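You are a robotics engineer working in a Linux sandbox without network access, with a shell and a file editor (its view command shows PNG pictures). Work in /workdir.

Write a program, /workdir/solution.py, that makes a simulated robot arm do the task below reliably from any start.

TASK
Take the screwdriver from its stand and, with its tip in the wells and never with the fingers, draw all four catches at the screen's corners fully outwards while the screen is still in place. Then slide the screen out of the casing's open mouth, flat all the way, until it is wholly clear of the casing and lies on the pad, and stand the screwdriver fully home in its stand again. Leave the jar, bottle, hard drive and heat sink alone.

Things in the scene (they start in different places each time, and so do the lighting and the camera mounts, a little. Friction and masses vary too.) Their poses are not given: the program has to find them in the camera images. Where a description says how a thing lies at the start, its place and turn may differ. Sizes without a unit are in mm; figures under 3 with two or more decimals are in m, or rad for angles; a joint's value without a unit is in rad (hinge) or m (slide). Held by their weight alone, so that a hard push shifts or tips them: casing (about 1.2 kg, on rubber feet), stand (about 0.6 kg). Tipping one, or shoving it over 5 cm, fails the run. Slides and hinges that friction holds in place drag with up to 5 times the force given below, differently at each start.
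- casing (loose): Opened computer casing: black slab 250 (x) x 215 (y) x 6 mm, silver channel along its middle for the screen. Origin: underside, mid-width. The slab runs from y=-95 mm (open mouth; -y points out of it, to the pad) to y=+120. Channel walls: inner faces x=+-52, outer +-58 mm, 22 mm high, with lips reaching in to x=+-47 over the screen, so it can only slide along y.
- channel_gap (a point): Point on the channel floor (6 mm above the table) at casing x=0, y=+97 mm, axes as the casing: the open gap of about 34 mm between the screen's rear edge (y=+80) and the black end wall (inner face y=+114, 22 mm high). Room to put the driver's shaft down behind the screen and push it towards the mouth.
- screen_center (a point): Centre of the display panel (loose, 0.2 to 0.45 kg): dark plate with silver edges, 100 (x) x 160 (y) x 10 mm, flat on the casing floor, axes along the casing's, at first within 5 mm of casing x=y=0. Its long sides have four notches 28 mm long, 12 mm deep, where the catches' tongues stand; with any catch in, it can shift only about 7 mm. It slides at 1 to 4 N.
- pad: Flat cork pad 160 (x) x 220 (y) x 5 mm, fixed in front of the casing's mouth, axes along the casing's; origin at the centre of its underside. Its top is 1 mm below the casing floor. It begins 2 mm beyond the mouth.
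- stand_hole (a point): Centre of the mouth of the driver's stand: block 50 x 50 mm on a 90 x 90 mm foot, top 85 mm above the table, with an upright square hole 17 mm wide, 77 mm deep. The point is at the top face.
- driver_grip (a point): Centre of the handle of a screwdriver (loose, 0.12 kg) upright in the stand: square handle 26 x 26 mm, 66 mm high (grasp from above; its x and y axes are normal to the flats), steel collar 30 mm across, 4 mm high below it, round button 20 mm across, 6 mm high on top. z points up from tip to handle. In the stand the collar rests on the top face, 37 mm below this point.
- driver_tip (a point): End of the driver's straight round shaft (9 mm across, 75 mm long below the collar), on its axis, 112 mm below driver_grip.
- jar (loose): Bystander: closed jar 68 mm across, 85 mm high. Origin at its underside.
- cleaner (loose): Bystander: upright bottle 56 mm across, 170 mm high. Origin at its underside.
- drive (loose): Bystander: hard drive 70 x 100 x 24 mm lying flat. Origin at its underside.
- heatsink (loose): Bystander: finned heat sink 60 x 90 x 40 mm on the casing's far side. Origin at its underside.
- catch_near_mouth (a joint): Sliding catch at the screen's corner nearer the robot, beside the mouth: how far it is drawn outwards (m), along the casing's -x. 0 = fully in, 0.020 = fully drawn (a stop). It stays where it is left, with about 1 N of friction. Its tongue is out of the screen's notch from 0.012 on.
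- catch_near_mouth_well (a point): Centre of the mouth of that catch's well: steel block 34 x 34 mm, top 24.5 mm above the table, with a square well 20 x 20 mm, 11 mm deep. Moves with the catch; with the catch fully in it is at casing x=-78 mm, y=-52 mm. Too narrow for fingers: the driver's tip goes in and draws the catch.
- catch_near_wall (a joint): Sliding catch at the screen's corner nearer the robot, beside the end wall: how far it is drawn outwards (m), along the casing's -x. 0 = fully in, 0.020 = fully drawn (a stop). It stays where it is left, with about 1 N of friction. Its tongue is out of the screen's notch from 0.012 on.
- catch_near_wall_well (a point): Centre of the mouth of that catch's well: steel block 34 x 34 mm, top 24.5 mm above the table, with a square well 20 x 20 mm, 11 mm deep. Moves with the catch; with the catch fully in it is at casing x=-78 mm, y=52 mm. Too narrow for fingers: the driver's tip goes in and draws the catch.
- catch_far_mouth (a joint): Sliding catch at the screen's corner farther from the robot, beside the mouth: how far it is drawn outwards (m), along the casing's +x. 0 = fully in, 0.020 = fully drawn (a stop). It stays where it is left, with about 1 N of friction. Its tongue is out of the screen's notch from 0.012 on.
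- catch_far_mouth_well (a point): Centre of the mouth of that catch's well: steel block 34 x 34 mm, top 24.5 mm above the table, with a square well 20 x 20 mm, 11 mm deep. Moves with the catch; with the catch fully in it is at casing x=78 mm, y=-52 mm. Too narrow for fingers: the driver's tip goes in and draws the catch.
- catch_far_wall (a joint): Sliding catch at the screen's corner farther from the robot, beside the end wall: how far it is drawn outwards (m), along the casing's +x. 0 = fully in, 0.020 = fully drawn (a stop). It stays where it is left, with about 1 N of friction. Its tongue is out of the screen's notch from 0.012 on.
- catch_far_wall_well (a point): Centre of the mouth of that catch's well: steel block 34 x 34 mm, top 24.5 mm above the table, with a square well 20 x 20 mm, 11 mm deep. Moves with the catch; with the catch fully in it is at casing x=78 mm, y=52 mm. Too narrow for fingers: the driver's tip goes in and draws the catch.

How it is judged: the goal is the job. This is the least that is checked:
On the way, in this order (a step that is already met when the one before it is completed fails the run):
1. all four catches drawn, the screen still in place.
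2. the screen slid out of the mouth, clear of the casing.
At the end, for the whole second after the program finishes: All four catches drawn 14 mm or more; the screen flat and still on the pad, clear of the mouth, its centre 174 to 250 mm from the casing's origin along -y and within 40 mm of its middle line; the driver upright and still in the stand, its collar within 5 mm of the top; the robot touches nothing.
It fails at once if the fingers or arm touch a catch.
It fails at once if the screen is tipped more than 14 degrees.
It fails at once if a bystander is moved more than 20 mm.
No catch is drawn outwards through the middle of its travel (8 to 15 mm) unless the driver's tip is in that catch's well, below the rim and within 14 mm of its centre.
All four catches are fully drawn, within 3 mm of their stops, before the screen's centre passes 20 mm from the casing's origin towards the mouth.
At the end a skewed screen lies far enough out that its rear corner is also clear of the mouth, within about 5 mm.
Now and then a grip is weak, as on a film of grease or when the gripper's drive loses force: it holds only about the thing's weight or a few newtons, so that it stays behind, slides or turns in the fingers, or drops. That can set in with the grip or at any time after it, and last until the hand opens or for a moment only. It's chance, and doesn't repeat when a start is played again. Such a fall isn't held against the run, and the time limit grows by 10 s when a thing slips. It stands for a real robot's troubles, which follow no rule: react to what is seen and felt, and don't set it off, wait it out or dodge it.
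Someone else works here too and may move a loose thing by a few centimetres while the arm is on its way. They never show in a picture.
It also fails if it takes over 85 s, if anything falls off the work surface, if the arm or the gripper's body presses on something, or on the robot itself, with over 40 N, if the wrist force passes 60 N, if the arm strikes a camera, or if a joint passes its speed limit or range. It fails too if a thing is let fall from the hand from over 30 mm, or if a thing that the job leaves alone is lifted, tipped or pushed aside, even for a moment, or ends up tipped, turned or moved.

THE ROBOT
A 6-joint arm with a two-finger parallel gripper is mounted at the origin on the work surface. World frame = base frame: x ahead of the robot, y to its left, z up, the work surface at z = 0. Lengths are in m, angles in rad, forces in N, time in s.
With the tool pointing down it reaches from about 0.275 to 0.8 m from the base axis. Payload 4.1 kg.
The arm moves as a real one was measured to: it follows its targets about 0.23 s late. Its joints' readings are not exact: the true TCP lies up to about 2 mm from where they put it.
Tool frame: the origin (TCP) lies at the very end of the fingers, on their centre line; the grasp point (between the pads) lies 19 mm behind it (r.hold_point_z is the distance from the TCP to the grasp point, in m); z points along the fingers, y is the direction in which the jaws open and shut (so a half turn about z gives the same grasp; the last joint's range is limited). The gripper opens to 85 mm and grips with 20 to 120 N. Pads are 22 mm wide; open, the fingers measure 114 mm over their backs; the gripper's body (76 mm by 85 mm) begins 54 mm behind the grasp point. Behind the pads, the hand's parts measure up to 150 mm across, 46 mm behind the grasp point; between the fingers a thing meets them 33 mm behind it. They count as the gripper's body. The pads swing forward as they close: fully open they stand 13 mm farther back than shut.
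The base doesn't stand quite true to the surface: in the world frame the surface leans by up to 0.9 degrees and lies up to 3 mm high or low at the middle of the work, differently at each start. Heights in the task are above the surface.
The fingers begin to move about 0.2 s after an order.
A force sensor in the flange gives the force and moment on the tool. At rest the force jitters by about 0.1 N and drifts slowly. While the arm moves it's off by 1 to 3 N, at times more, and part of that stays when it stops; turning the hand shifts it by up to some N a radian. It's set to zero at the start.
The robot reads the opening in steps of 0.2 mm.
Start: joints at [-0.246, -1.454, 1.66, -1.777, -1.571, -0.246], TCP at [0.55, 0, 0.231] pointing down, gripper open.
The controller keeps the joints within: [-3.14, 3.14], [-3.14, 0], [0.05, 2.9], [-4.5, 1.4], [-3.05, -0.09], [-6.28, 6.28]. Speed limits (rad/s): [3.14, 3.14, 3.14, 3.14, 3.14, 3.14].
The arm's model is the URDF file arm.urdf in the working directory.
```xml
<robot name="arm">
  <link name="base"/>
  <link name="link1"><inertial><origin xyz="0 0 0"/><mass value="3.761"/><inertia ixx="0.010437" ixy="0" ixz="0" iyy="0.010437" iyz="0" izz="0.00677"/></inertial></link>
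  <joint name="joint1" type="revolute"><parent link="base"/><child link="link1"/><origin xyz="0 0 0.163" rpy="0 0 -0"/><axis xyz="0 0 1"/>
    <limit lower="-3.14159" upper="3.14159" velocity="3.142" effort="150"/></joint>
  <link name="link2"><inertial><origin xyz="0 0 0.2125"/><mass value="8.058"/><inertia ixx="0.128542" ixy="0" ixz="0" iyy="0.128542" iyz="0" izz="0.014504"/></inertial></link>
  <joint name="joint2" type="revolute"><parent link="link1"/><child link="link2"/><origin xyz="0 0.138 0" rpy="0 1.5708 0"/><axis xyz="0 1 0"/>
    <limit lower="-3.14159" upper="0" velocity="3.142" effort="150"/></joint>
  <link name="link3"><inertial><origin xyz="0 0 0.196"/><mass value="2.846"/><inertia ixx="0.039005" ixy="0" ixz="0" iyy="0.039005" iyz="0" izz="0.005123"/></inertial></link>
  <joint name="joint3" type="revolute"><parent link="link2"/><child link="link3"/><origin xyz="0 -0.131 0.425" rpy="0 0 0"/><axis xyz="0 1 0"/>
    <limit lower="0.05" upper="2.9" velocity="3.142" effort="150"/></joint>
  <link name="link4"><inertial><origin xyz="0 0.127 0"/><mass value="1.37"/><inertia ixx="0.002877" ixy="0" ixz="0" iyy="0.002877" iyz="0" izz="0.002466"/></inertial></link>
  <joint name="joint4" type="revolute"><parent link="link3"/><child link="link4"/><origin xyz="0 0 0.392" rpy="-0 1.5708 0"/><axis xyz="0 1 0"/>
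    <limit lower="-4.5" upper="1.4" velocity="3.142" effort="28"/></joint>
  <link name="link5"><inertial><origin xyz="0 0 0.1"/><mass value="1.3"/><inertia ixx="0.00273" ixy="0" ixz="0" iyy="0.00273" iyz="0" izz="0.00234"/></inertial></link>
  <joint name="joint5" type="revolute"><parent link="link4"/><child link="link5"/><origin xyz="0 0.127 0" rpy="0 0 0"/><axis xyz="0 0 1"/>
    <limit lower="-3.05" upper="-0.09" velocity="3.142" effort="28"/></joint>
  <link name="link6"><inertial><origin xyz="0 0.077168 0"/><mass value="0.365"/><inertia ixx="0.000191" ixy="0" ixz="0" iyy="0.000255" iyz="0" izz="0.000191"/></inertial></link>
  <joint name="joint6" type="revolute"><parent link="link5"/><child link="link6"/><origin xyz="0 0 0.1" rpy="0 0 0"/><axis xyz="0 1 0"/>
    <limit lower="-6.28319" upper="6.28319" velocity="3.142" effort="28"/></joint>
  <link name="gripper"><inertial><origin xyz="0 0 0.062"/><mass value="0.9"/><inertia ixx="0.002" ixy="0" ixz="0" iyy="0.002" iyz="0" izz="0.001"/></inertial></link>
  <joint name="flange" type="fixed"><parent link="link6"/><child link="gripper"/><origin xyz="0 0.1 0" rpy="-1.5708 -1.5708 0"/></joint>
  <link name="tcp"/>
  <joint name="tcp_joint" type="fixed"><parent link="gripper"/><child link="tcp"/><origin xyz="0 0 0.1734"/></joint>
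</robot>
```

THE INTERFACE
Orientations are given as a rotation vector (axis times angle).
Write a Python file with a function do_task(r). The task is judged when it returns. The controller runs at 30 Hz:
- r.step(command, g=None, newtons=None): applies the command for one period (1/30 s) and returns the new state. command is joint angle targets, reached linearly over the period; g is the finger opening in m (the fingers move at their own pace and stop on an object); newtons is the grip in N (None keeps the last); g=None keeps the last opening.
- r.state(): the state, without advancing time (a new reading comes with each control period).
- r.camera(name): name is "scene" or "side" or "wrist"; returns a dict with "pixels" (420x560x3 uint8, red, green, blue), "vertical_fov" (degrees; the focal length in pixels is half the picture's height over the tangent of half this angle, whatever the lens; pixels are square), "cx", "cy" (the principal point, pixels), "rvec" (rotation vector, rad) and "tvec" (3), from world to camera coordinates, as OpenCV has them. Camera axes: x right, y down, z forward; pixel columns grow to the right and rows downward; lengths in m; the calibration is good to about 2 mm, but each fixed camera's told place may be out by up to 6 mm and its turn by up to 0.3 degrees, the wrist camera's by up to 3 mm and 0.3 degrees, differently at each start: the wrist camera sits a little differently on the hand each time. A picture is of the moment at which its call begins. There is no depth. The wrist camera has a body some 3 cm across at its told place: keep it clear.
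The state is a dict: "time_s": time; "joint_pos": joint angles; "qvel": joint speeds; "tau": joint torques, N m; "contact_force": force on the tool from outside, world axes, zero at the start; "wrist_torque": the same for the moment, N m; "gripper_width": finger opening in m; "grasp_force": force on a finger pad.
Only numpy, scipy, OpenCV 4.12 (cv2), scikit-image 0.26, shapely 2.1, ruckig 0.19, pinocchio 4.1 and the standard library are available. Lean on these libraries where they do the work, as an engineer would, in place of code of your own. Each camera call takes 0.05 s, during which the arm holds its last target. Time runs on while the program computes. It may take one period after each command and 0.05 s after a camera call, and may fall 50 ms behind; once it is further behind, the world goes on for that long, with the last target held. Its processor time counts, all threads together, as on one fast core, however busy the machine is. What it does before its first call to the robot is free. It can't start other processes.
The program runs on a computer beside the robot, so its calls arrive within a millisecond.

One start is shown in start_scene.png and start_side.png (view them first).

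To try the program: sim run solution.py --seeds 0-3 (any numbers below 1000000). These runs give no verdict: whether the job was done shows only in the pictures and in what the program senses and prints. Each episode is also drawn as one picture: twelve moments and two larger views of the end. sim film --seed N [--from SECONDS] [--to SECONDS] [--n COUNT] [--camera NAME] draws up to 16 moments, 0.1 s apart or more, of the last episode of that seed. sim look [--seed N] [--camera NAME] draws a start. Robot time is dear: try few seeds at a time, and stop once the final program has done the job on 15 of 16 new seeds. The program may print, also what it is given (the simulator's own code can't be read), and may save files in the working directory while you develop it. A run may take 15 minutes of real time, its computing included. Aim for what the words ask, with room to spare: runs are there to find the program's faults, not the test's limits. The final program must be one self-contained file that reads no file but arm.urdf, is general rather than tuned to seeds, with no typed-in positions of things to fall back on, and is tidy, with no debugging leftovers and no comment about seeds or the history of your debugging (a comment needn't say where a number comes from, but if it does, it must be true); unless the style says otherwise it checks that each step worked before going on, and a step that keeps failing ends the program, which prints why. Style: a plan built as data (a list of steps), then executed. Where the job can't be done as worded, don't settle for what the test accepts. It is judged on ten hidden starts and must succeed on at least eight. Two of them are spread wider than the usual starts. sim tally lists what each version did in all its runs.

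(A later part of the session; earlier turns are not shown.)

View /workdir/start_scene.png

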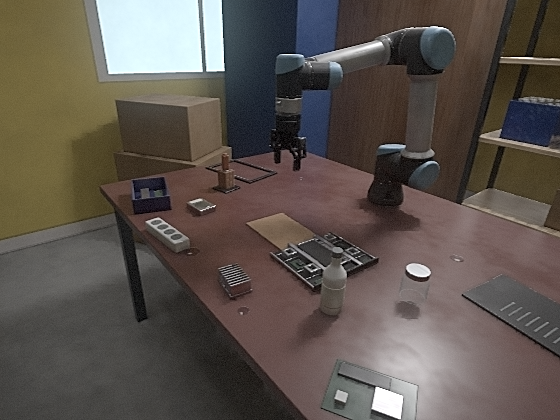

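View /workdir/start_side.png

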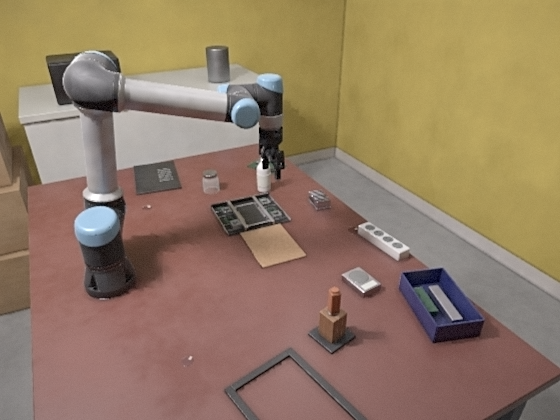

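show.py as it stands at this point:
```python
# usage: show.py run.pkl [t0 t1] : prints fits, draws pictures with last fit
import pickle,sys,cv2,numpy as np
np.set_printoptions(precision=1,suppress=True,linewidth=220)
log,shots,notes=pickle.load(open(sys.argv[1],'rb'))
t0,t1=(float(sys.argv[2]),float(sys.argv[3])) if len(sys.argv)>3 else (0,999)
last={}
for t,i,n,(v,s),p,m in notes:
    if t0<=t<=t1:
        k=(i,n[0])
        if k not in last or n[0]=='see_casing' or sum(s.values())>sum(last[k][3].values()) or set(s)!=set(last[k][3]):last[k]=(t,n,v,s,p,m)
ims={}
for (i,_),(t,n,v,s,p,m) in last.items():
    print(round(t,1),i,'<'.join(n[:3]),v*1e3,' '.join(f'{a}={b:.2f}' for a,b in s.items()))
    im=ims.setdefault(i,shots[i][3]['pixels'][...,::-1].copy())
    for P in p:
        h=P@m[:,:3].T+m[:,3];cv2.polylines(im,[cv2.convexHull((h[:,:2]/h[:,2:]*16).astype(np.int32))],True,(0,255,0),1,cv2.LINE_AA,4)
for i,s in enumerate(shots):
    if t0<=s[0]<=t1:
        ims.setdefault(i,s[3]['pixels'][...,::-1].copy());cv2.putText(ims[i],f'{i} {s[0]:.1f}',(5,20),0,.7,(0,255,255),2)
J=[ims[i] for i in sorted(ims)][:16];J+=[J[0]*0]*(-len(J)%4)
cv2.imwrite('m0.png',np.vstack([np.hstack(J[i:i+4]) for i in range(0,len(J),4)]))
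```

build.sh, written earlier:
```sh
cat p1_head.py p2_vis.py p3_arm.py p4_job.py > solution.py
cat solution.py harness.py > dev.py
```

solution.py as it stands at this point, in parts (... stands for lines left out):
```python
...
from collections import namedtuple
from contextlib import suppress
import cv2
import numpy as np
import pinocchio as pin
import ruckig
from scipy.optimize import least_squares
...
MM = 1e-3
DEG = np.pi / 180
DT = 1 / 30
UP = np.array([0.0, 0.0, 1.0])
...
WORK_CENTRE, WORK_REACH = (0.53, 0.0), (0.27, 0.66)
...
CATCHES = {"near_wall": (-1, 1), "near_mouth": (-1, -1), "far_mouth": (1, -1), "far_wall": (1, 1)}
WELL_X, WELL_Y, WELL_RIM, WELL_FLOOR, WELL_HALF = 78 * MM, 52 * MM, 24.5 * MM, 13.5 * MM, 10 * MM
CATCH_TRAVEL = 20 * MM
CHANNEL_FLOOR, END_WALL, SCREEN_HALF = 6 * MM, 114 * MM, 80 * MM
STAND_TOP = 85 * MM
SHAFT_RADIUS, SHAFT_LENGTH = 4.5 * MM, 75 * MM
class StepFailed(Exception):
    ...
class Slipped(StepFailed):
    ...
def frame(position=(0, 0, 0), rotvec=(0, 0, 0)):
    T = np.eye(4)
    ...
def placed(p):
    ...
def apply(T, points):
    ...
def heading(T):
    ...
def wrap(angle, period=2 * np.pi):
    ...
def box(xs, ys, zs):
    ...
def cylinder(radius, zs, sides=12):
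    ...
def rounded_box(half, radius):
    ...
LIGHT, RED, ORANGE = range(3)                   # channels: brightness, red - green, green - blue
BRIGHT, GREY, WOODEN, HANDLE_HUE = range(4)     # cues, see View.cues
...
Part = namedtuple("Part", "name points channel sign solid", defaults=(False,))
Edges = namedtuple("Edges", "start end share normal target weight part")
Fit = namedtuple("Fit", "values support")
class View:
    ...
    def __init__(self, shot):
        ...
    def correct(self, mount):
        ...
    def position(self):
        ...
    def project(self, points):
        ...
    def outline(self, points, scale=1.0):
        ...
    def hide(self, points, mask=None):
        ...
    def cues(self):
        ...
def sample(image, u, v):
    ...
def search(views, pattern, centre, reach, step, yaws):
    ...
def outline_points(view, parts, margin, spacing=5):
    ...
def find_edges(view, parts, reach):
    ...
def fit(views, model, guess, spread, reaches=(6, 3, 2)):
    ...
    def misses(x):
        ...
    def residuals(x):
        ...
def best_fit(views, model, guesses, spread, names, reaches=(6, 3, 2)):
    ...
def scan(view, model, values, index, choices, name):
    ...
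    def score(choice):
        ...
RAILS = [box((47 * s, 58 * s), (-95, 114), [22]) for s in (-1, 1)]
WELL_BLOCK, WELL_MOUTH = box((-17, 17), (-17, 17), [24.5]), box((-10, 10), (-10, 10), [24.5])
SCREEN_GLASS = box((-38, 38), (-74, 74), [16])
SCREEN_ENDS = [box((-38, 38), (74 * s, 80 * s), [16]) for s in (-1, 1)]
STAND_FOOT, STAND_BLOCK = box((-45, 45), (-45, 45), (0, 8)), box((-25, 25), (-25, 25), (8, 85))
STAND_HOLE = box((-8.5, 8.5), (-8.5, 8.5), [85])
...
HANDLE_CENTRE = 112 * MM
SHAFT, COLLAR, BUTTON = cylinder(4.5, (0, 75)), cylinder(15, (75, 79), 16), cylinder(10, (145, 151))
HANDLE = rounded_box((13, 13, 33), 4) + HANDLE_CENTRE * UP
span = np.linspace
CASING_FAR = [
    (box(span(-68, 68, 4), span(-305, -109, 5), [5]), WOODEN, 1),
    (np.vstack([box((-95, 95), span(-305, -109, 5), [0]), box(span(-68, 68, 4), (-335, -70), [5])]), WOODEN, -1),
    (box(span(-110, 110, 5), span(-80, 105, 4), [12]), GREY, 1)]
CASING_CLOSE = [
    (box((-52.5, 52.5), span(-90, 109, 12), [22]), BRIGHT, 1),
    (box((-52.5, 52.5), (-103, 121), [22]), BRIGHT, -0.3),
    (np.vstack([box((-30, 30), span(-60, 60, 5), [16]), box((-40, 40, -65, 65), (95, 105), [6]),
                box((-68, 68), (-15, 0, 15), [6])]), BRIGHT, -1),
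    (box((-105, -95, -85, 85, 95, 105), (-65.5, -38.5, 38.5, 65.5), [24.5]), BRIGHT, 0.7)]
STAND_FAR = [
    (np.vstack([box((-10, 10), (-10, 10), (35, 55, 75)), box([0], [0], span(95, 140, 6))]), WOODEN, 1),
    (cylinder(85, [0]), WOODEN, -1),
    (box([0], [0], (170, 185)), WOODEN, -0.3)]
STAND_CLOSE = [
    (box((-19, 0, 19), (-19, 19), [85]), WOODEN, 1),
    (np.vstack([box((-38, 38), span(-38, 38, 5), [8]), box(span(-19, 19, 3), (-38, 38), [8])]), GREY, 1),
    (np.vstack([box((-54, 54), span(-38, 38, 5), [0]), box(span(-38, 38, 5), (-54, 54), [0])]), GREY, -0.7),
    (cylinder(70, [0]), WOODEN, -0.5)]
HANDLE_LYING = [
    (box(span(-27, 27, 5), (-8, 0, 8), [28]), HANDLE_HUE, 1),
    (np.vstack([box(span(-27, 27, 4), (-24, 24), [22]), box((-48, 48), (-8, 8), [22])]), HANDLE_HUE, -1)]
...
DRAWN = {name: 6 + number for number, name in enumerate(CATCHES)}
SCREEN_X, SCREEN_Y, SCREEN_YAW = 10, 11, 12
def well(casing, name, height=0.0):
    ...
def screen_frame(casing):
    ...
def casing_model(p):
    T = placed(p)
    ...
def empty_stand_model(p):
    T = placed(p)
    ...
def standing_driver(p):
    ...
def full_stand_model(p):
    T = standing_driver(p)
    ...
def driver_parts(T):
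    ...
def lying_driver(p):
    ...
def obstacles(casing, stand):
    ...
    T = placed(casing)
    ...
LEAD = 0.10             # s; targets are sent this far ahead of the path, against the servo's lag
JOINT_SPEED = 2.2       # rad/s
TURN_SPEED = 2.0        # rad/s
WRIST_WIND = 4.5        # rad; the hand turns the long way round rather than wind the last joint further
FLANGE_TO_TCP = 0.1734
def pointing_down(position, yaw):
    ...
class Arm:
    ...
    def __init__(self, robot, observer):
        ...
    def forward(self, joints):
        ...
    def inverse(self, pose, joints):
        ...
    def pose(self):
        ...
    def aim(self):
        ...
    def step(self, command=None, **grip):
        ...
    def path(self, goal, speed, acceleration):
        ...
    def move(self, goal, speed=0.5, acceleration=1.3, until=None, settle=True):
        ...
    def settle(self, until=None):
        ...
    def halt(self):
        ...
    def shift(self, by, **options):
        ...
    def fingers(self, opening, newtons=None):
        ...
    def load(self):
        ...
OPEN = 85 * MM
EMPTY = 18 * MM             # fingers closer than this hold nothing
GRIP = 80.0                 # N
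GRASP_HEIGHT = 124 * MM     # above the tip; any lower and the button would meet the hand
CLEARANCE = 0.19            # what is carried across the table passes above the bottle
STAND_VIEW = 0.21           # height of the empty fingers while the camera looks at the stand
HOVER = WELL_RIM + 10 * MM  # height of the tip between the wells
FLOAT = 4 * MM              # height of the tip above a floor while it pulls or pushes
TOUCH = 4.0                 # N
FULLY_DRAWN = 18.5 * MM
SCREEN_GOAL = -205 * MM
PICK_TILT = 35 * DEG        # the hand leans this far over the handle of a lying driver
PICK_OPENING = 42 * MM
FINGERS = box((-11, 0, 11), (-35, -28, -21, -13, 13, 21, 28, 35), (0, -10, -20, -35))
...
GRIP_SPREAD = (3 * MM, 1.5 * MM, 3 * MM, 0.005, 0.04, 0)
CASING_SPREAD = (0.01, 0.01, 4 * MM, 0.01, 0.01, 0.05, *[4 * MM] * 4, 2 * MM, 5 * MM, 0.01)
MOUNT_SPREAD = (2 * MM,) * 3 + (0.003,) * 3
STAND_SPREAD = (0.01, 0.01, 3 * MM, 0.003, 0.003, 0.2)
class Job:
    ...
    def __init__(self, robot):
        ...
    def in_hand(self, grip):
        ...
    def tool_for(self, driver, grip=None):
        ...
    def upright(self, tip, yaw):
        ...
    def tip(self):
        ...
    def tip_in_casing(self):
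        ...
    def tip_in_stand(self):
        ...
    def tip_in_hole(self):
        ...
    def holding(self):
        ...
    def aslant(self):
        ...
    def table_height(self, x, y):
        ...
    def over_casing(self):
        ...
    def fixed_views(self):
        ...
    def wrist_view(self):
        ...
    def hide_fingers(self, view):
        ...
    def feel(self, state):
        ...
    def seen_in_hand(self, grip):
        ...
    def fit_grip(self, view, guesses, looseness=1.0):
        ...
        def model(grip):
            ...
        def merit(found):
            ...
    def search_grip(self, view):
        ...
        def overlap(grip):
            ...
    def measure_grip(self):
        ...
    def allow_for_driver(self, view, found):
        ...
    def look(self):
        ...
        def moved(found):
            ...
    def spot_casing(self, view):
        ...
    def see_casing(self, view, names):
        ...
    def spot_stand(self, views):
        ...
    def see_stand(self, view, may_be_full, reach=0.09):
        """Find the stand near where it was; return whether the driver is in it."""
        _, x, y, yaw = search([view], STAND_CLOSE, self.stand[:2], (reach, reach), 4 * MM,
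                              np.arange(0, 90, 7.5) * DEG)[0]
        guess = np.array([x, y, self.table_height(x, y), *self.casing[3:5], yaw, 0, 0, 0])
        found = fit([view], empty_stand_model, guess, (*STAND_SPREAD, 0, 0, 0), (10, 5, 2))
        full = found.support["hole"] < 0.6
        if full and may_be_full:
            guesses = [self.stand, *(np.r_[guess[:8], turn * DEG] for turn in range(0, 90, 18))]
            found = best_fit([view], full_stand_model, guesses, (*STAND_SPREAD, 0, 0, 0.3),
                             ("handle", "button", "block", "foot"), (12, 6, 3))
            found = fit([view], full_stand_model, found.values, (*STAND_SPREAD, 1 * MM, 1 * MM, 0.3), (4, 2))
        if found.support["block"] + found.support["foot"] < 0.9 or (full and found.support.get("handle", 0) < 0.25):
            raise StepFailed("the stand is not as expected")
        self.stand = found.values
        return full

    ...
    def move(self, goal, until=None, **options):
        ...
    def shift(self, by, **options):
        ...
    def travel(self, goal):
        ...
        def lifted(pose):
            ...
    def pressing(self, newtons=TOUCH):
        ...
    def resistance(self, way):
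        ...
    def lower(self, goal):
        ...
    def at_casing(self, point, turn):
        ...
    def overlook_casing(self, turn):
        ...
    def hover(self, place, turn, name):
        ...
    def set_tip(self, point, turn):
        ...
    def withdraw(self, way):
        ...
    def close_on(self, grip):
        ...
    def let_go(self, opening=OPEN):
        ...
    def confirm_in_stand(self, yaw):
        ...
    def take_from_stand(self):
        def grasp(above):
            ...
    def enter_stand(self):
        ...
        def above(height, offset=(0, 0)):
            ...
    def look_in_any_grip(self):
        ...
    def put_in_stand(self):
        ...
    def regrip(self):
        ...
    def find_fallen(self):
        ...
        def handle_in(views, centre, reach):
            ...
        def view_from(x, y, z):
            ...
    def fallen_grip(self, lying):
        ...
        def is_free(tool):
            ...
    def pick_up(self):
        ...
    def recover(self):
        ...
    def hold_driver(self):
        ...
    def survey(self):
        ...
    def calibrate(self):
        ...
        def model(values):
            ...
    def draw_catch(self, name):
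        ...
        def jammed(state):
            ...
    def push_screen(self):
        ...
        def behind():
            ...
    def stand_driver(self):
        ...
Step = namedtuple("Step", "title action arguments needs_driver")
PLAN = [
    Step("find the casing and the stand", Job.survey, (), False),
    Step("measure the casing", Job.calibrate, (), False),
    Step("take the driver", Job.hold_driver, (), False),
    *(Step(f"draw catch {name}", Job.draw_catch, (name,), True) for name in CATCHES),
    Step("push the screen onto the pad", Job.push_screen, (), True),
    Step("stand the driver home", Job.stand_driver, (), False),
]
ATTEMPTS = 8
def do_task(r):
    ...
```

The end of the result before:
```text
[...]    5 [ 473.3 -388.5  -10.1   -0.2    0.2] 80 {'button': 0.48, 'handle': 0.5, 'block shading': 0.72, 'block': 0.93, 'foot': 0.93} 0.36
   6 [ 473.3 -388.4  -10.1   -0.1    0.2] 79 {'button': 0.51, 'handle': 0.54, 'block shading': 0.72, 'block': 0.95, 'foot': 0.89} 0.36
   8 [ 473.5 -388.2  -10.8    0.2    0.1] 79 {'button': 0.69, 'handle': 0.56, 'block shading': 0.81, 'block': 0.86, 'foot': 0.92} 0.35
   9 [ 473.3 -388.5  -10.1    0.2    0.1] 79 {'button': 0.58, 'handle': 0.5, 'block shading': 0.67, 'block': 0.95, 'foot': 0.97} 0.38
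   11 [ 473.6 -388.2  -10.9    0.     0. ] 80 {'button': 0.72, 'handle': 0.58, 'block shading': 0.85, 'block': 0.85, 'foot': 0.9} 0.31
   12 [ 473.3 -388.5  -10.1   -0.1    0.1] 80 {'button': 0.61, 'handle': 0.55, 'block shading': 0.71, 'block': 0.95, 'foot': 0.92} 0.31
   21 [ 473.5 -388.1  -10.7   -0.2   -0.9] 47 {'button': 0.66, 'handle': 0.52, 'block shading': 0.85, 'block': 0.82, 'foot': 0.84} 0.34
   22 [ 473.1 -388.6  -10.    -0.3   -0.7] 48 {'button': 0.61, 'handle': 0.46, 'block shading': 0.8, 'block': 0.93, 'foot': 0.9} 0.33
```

```bash
cd /workdir; python - <<'E'
s=open('p4_job.py').read()
def rep(a,b):
    global s
    assert s.count(a)==1,(s.count(a),a)
    s=s.replace(a,b)
rep('''        full = found.support["hole"] < 0.6
        if full and may_be_full:''','''        full = may_be_full and found.support["hole"] < 0.6
        if full:''')
rep('''        if found.support["block"] + found.support["foot"] < 0.9 or (full and found.support.get("handle", 0) < 0.25):
            raise StepFailed("the stand is not as expected")
''','''            if found.support["handle"] + found.support["button"] < 0.45:
                raise StepFailed("the driver is not seen standing home")
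        if found.support["block"] + found.support["foot"] < 0.9:
            raise StepFailed("the stand is not seen where it was expected")
''')
open('p4_job.py','w').write(s)
E
sh build.sh
(echo "EVENTS=[('hover',125,.02602,None),('push_screen',150,.02602,None)]"; cat inject_base.py) > inject.py; sim run dev.py --seeds 6
(echo "EVENTS=[('overlook_casing travel',30,.032,8)]"; cat inject_base.py) > inject.py; sim run dev.py --seeds 7; sim tally | tail -5
```

```text
seed 6: ran (65.05 s, 1.97 s of it while the program computed)
  peaks (forces smoothed over 0.04 s; joint_speed as a share of its limit): {'wrist_N': 16.5, 'joint_speed': 0.68}
  printed:
      touch -2.2
    [inject ('hover', 125, 0.02602, None) at 17.0]
    17.4 s, draw catch near_mouth: the grip gave way
      touch -0.6  touch -2.0  touch -2.2  touch -1.8
    [inject ('push_screen', 150, 0.02602, None) at 44.4]
    44.8 s, push the screen onto the pad: the grip gave way
      touch -1.5Done: catches drawn 19.8, 20.0, 19.6, 19.7 mm; screen at x = 2, y = -205 mm; driver in its stand.
    data/run40.pkl
seed 6 drawn, picture: /workdir/pics/film_41_6.png
1 run
seed 7: ran (82.6 s, 2.3 s of it while the program computed)
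  peaks (forces smoothed over 0.04 s; joint_speed as a share of its limit): {'wrist_N': 15.88, 'joint_speed': 0.67}
  printed:
    
    [inject ('overlook_casing travel', 30, 0.032, 8) at 9.2]
    10.8 s, draw catch near_wall: the grip gave way
    24.5 s, draw catch near_wall: the driver has moved in the fingers
      touch -2.2  touch -1.5  touch -0.7  touch -1.2  touch -1.1Done: catches drawn 19.5, 19.7, 20.1, 20.1 mm; screen at x = 4, y = -204 mm; driver in its stand.
    data/run41.pkl
seed 7 drawn, picture: /workdir/pics/film_42_7.png
1 run
version 7, dev.py: 2 runs, on seeds 3-4; peak wrist force 31 N, highest fall 146 mm, largest shift of a thing to be left alone 0 mm
version 8, probe0.py: 24 runs, on seeds 20-43; peak wrist force 0 N, highest fall 0 mm, largest shift of a thing to be left alone 0 mm
version 9, dev.py: 3 runs, on seeds 3-5; peak wrist force 14 N, highest fall 144 mm, largest shift of a thing to be left alone 0 mm
version 10, dev.py: 2 runs, on seeds 6-7; peak wrist force 16 N, highest fall 126 mm, largest shift of a thing to be left alone 3 mm
The program as it stands hasn't run.
```

```bash
cd /workdir; python show.py data/run40.pkl 16 26; python show.py data/run40.pkl 44 52; cp m0.png m1.png;  python show.py data/run41.pkl 10 42; sim film --seed 7 --from 9 --to 21 --n 16 --camera scene
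```

View /workdir/m0.png

```text
16.6 11 fit_grip<look<draw_catch [-1.6  1.6  2.7  4.3 12.2  0. ] handle=0.53 button=0.44 collar=0.59 shaft=0.10
16.6 11 see_casing<draw_catch<do_task [502.  164.5   2.    9.1  14.4 -78.6  19.9   4.2   2.6   4.7   0.8   0.9   1.6] rails=0.84 near_wall=1.00 near_mouth=0.00 far_mouth=0.00 far_wall=0.62 screen=0.85
17.4 12 fit_grip<search_grip<measure_grip [-0.8  1.2  1.3  7.  -0.6  0. ] handle=0.56 button=0.50 collar=0.28 shaft=0.59
18.9 13 fit_grip<search_grip<measure_grip [-1.   1.3  1.6  9.   3.9  0. ] handle=0.61 button=0.44 collar=0.39 shaft=0.40
19.8 14 fit_grip<search_grip<measure_grip [-1.1  1.4  1.7  8.4  4.   0. ] handle=0.59 button=0.44 collar=0.17 shaft=0.34
20.6 15 fit_grip<search_grip<measure_grip [-1.4  1.5  2.2 10.2 15.4  0. ] handle=0.60 button=0.40 collar=0.52 shaft=0.45
21.5 16 fit_grip<search_grip<measure_grip [-0.9  1.3  1.5  5.7  0.6  0. ] handle=0.59 button=0.50 collar=0.45 shaft=0.60
22.1 17 fit_grip<search_grip<measure_grip [-0.8  1.2  1.2 12.5  1.   0. ] handle=0.54 button=0.50 collar=0.60 shaft=0.76
22.7 18 fit_grip<search_grip<measure_grip [-2.1  1.4  2.3 10.6 12.9  0. ] handle=0.54 button=0.50 collar=0.63 shaft=0.61
23.6 19 fit_grip<look<regrip [-2.2  1.4  2.4 12.6 15.2  0. ] handle=0.53 button=0.44 collar=0.38 shaft=0.37
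24.3 20 fit_grip<look<hover [-2.2  1.4  2.4 12.1 16.   0. ] handle=0.51 button=0.50 collar=0.61 shaft=0.62
24.3 20 see_casing<hover<draw_catch [501.4 164.6   2.6   8.6  14.4 -78.2  19.9  20.    2.6   4.7   0.8   0.9   1.6] rails=0.94 near_wall=1.00 near_mouth=1.00 far_mouth=1.00 far_wall=0.00 screen=0.74
44.8 31 fit_grip<search_grip<measure_grip [-1.6  1.4  1.9  9.  -0.3  0. ] handle=0.64 button=0.40 collar=0.50 shaft=0.72
46.2 32 fit_grip<search_grip<measure_grip [-1.5  1.4 -0.3  8.8  3.8  0. ] handle=0.63 button=0.52 collar=0.66 shaft=0.79
46.9 33 fit_grip<search_grip<measure_grip [-1.9  1.5  1.7  8.   5.8  0. ] handle=0.57 button=0.63 collar=0.52 shaft=0.79
47.7 34 fit_grip<look<regrip [-2.1  1.6  2.2  9.5  5.5  0. ] handle=0.59 button=0.39 collar=0.33 shaft=0.99
48.3 35 fit_grip<look<hover [-2.1  1.7  2.6  7.9  4.3  0. ] handle=0.63 button=0.42 collar=0.52 shaft=0.88
48.3 35 see_casing<hover<push_screen [ 498.1  167.     2.9    9.6   16.6  -78.7   19.9   20.    20.    19.9    1.3 -204.6   -2.4] rails=0.85 near_wall=0.00 near_mouth=0.00 far_mouth=1.00 far_wall=1.00 screen=0.87
50.6 36 fit_grip<look<set_tip [-2.3  1.7  2.8  8.7  3.9  0. ] handle=0.64 button=0.38 collar=0.54 shaft=0.92
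12.7 8 see_stand<confirm_in_stand<find_fallen [ 491.5  486.6    2.9   14.7   -1.2 1363.1    0.     0.     0. ] hole=1.00 block shading=0.74 block=0.96 foot=0.99
16.2 11 find_fallen<pick_up<recover [ 616.4  240.4   15.7 5016.7  -88.1 -112.5] handle=0.62 button=0.91 collar=0.54 shaft=0.25
21.8 12 fit_grip<search_grip<measure_grip [-14.8   0.6  10.5   0.9 942.3 -30.4] handle=0.61 button=0.12 collar=0.79 shaft=0.85
24.5 13 fit_grip<search_grip<look [-14.9   0.9  11.8   1.9 943.7  27.2] handle=0.48 button=0.28 collar=0.83 shaft=0.98
24.5 14 fit_grip<search_grip<measure_grip [-13.1  -0.3   5.8  -8.8 914.4 -21.8] handle=0.45 button=0.25 collar=0.81 shaft=0.98
25.1 15 fit_grip<search_grip<measure_grip [-12.7  -0.2   4.6  -7.4 909.2  44.2] handle=0.49 button=0.25 collar=0.87 shaft=0.95
25.1 15 see_stand<enter_stand<put_in_stand [ 492.   487.9    2.5   18.    -1.7 1360.1    0.     0.     0. ] hole=1.00 block shading=0.54 block=0.82 foot=1.00
27.6 16 fit_grip<search_grip<measure_grip [-13.1  -0.2   5.9  -7.5 914.7  -3.5] handle=0.59 button=0.12 collar=0.94 shaft=1.00
34.8 17 see_stand<confirm_in_stand<take_from_stand [ 491.5  486.4    2.4    4.1    2.8 1362.1    1.2   -0.4 1021.5] button=0.83 handle=0.55 block shading=0.74 block=0.88 foot=0.98
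36.1 18 see_stand<take_from_stand<hold_driver [ 491.7  486.3    4.     3.4    3.2 1361.7    1.6   -0.3  997. ] button=0.71 handle=0.56 block shading=0.81 block=0.97 foot=0.92
38.0 19 fit_grip<take_from_stand<hold_driver [-1.8  0.9  3.2 -0.1 10.8  0. ] handle=0.64 button=0.44 collar=0.07
38.7 20 fit_grip<look<take_from_stand [-2.   0.9  3.4  1.2 13.1  0. ] handle=0.61 button=0.44 collar=0.12
41.4 21 fit_grip<look<overlook_casing [-1.8  0.8  3.3  3.4 14.4  0. ] handle=0.55 button=0.50 collar=0.60 shaft=0.68
41.4 21 see_casing<overlook_casing<hover [ 625.2   34.1    0.9   18.7   -2.5 -181.     3.1    0.8    0.9    1.9   -0.1    2.8   -2.1] rails=0.97 near_wall=1.00 near_mouth=1.00 far_mouth=1.00 far_wall=1.00 screen=0.87
picture: /workdir/pics/part_0_7.png
```

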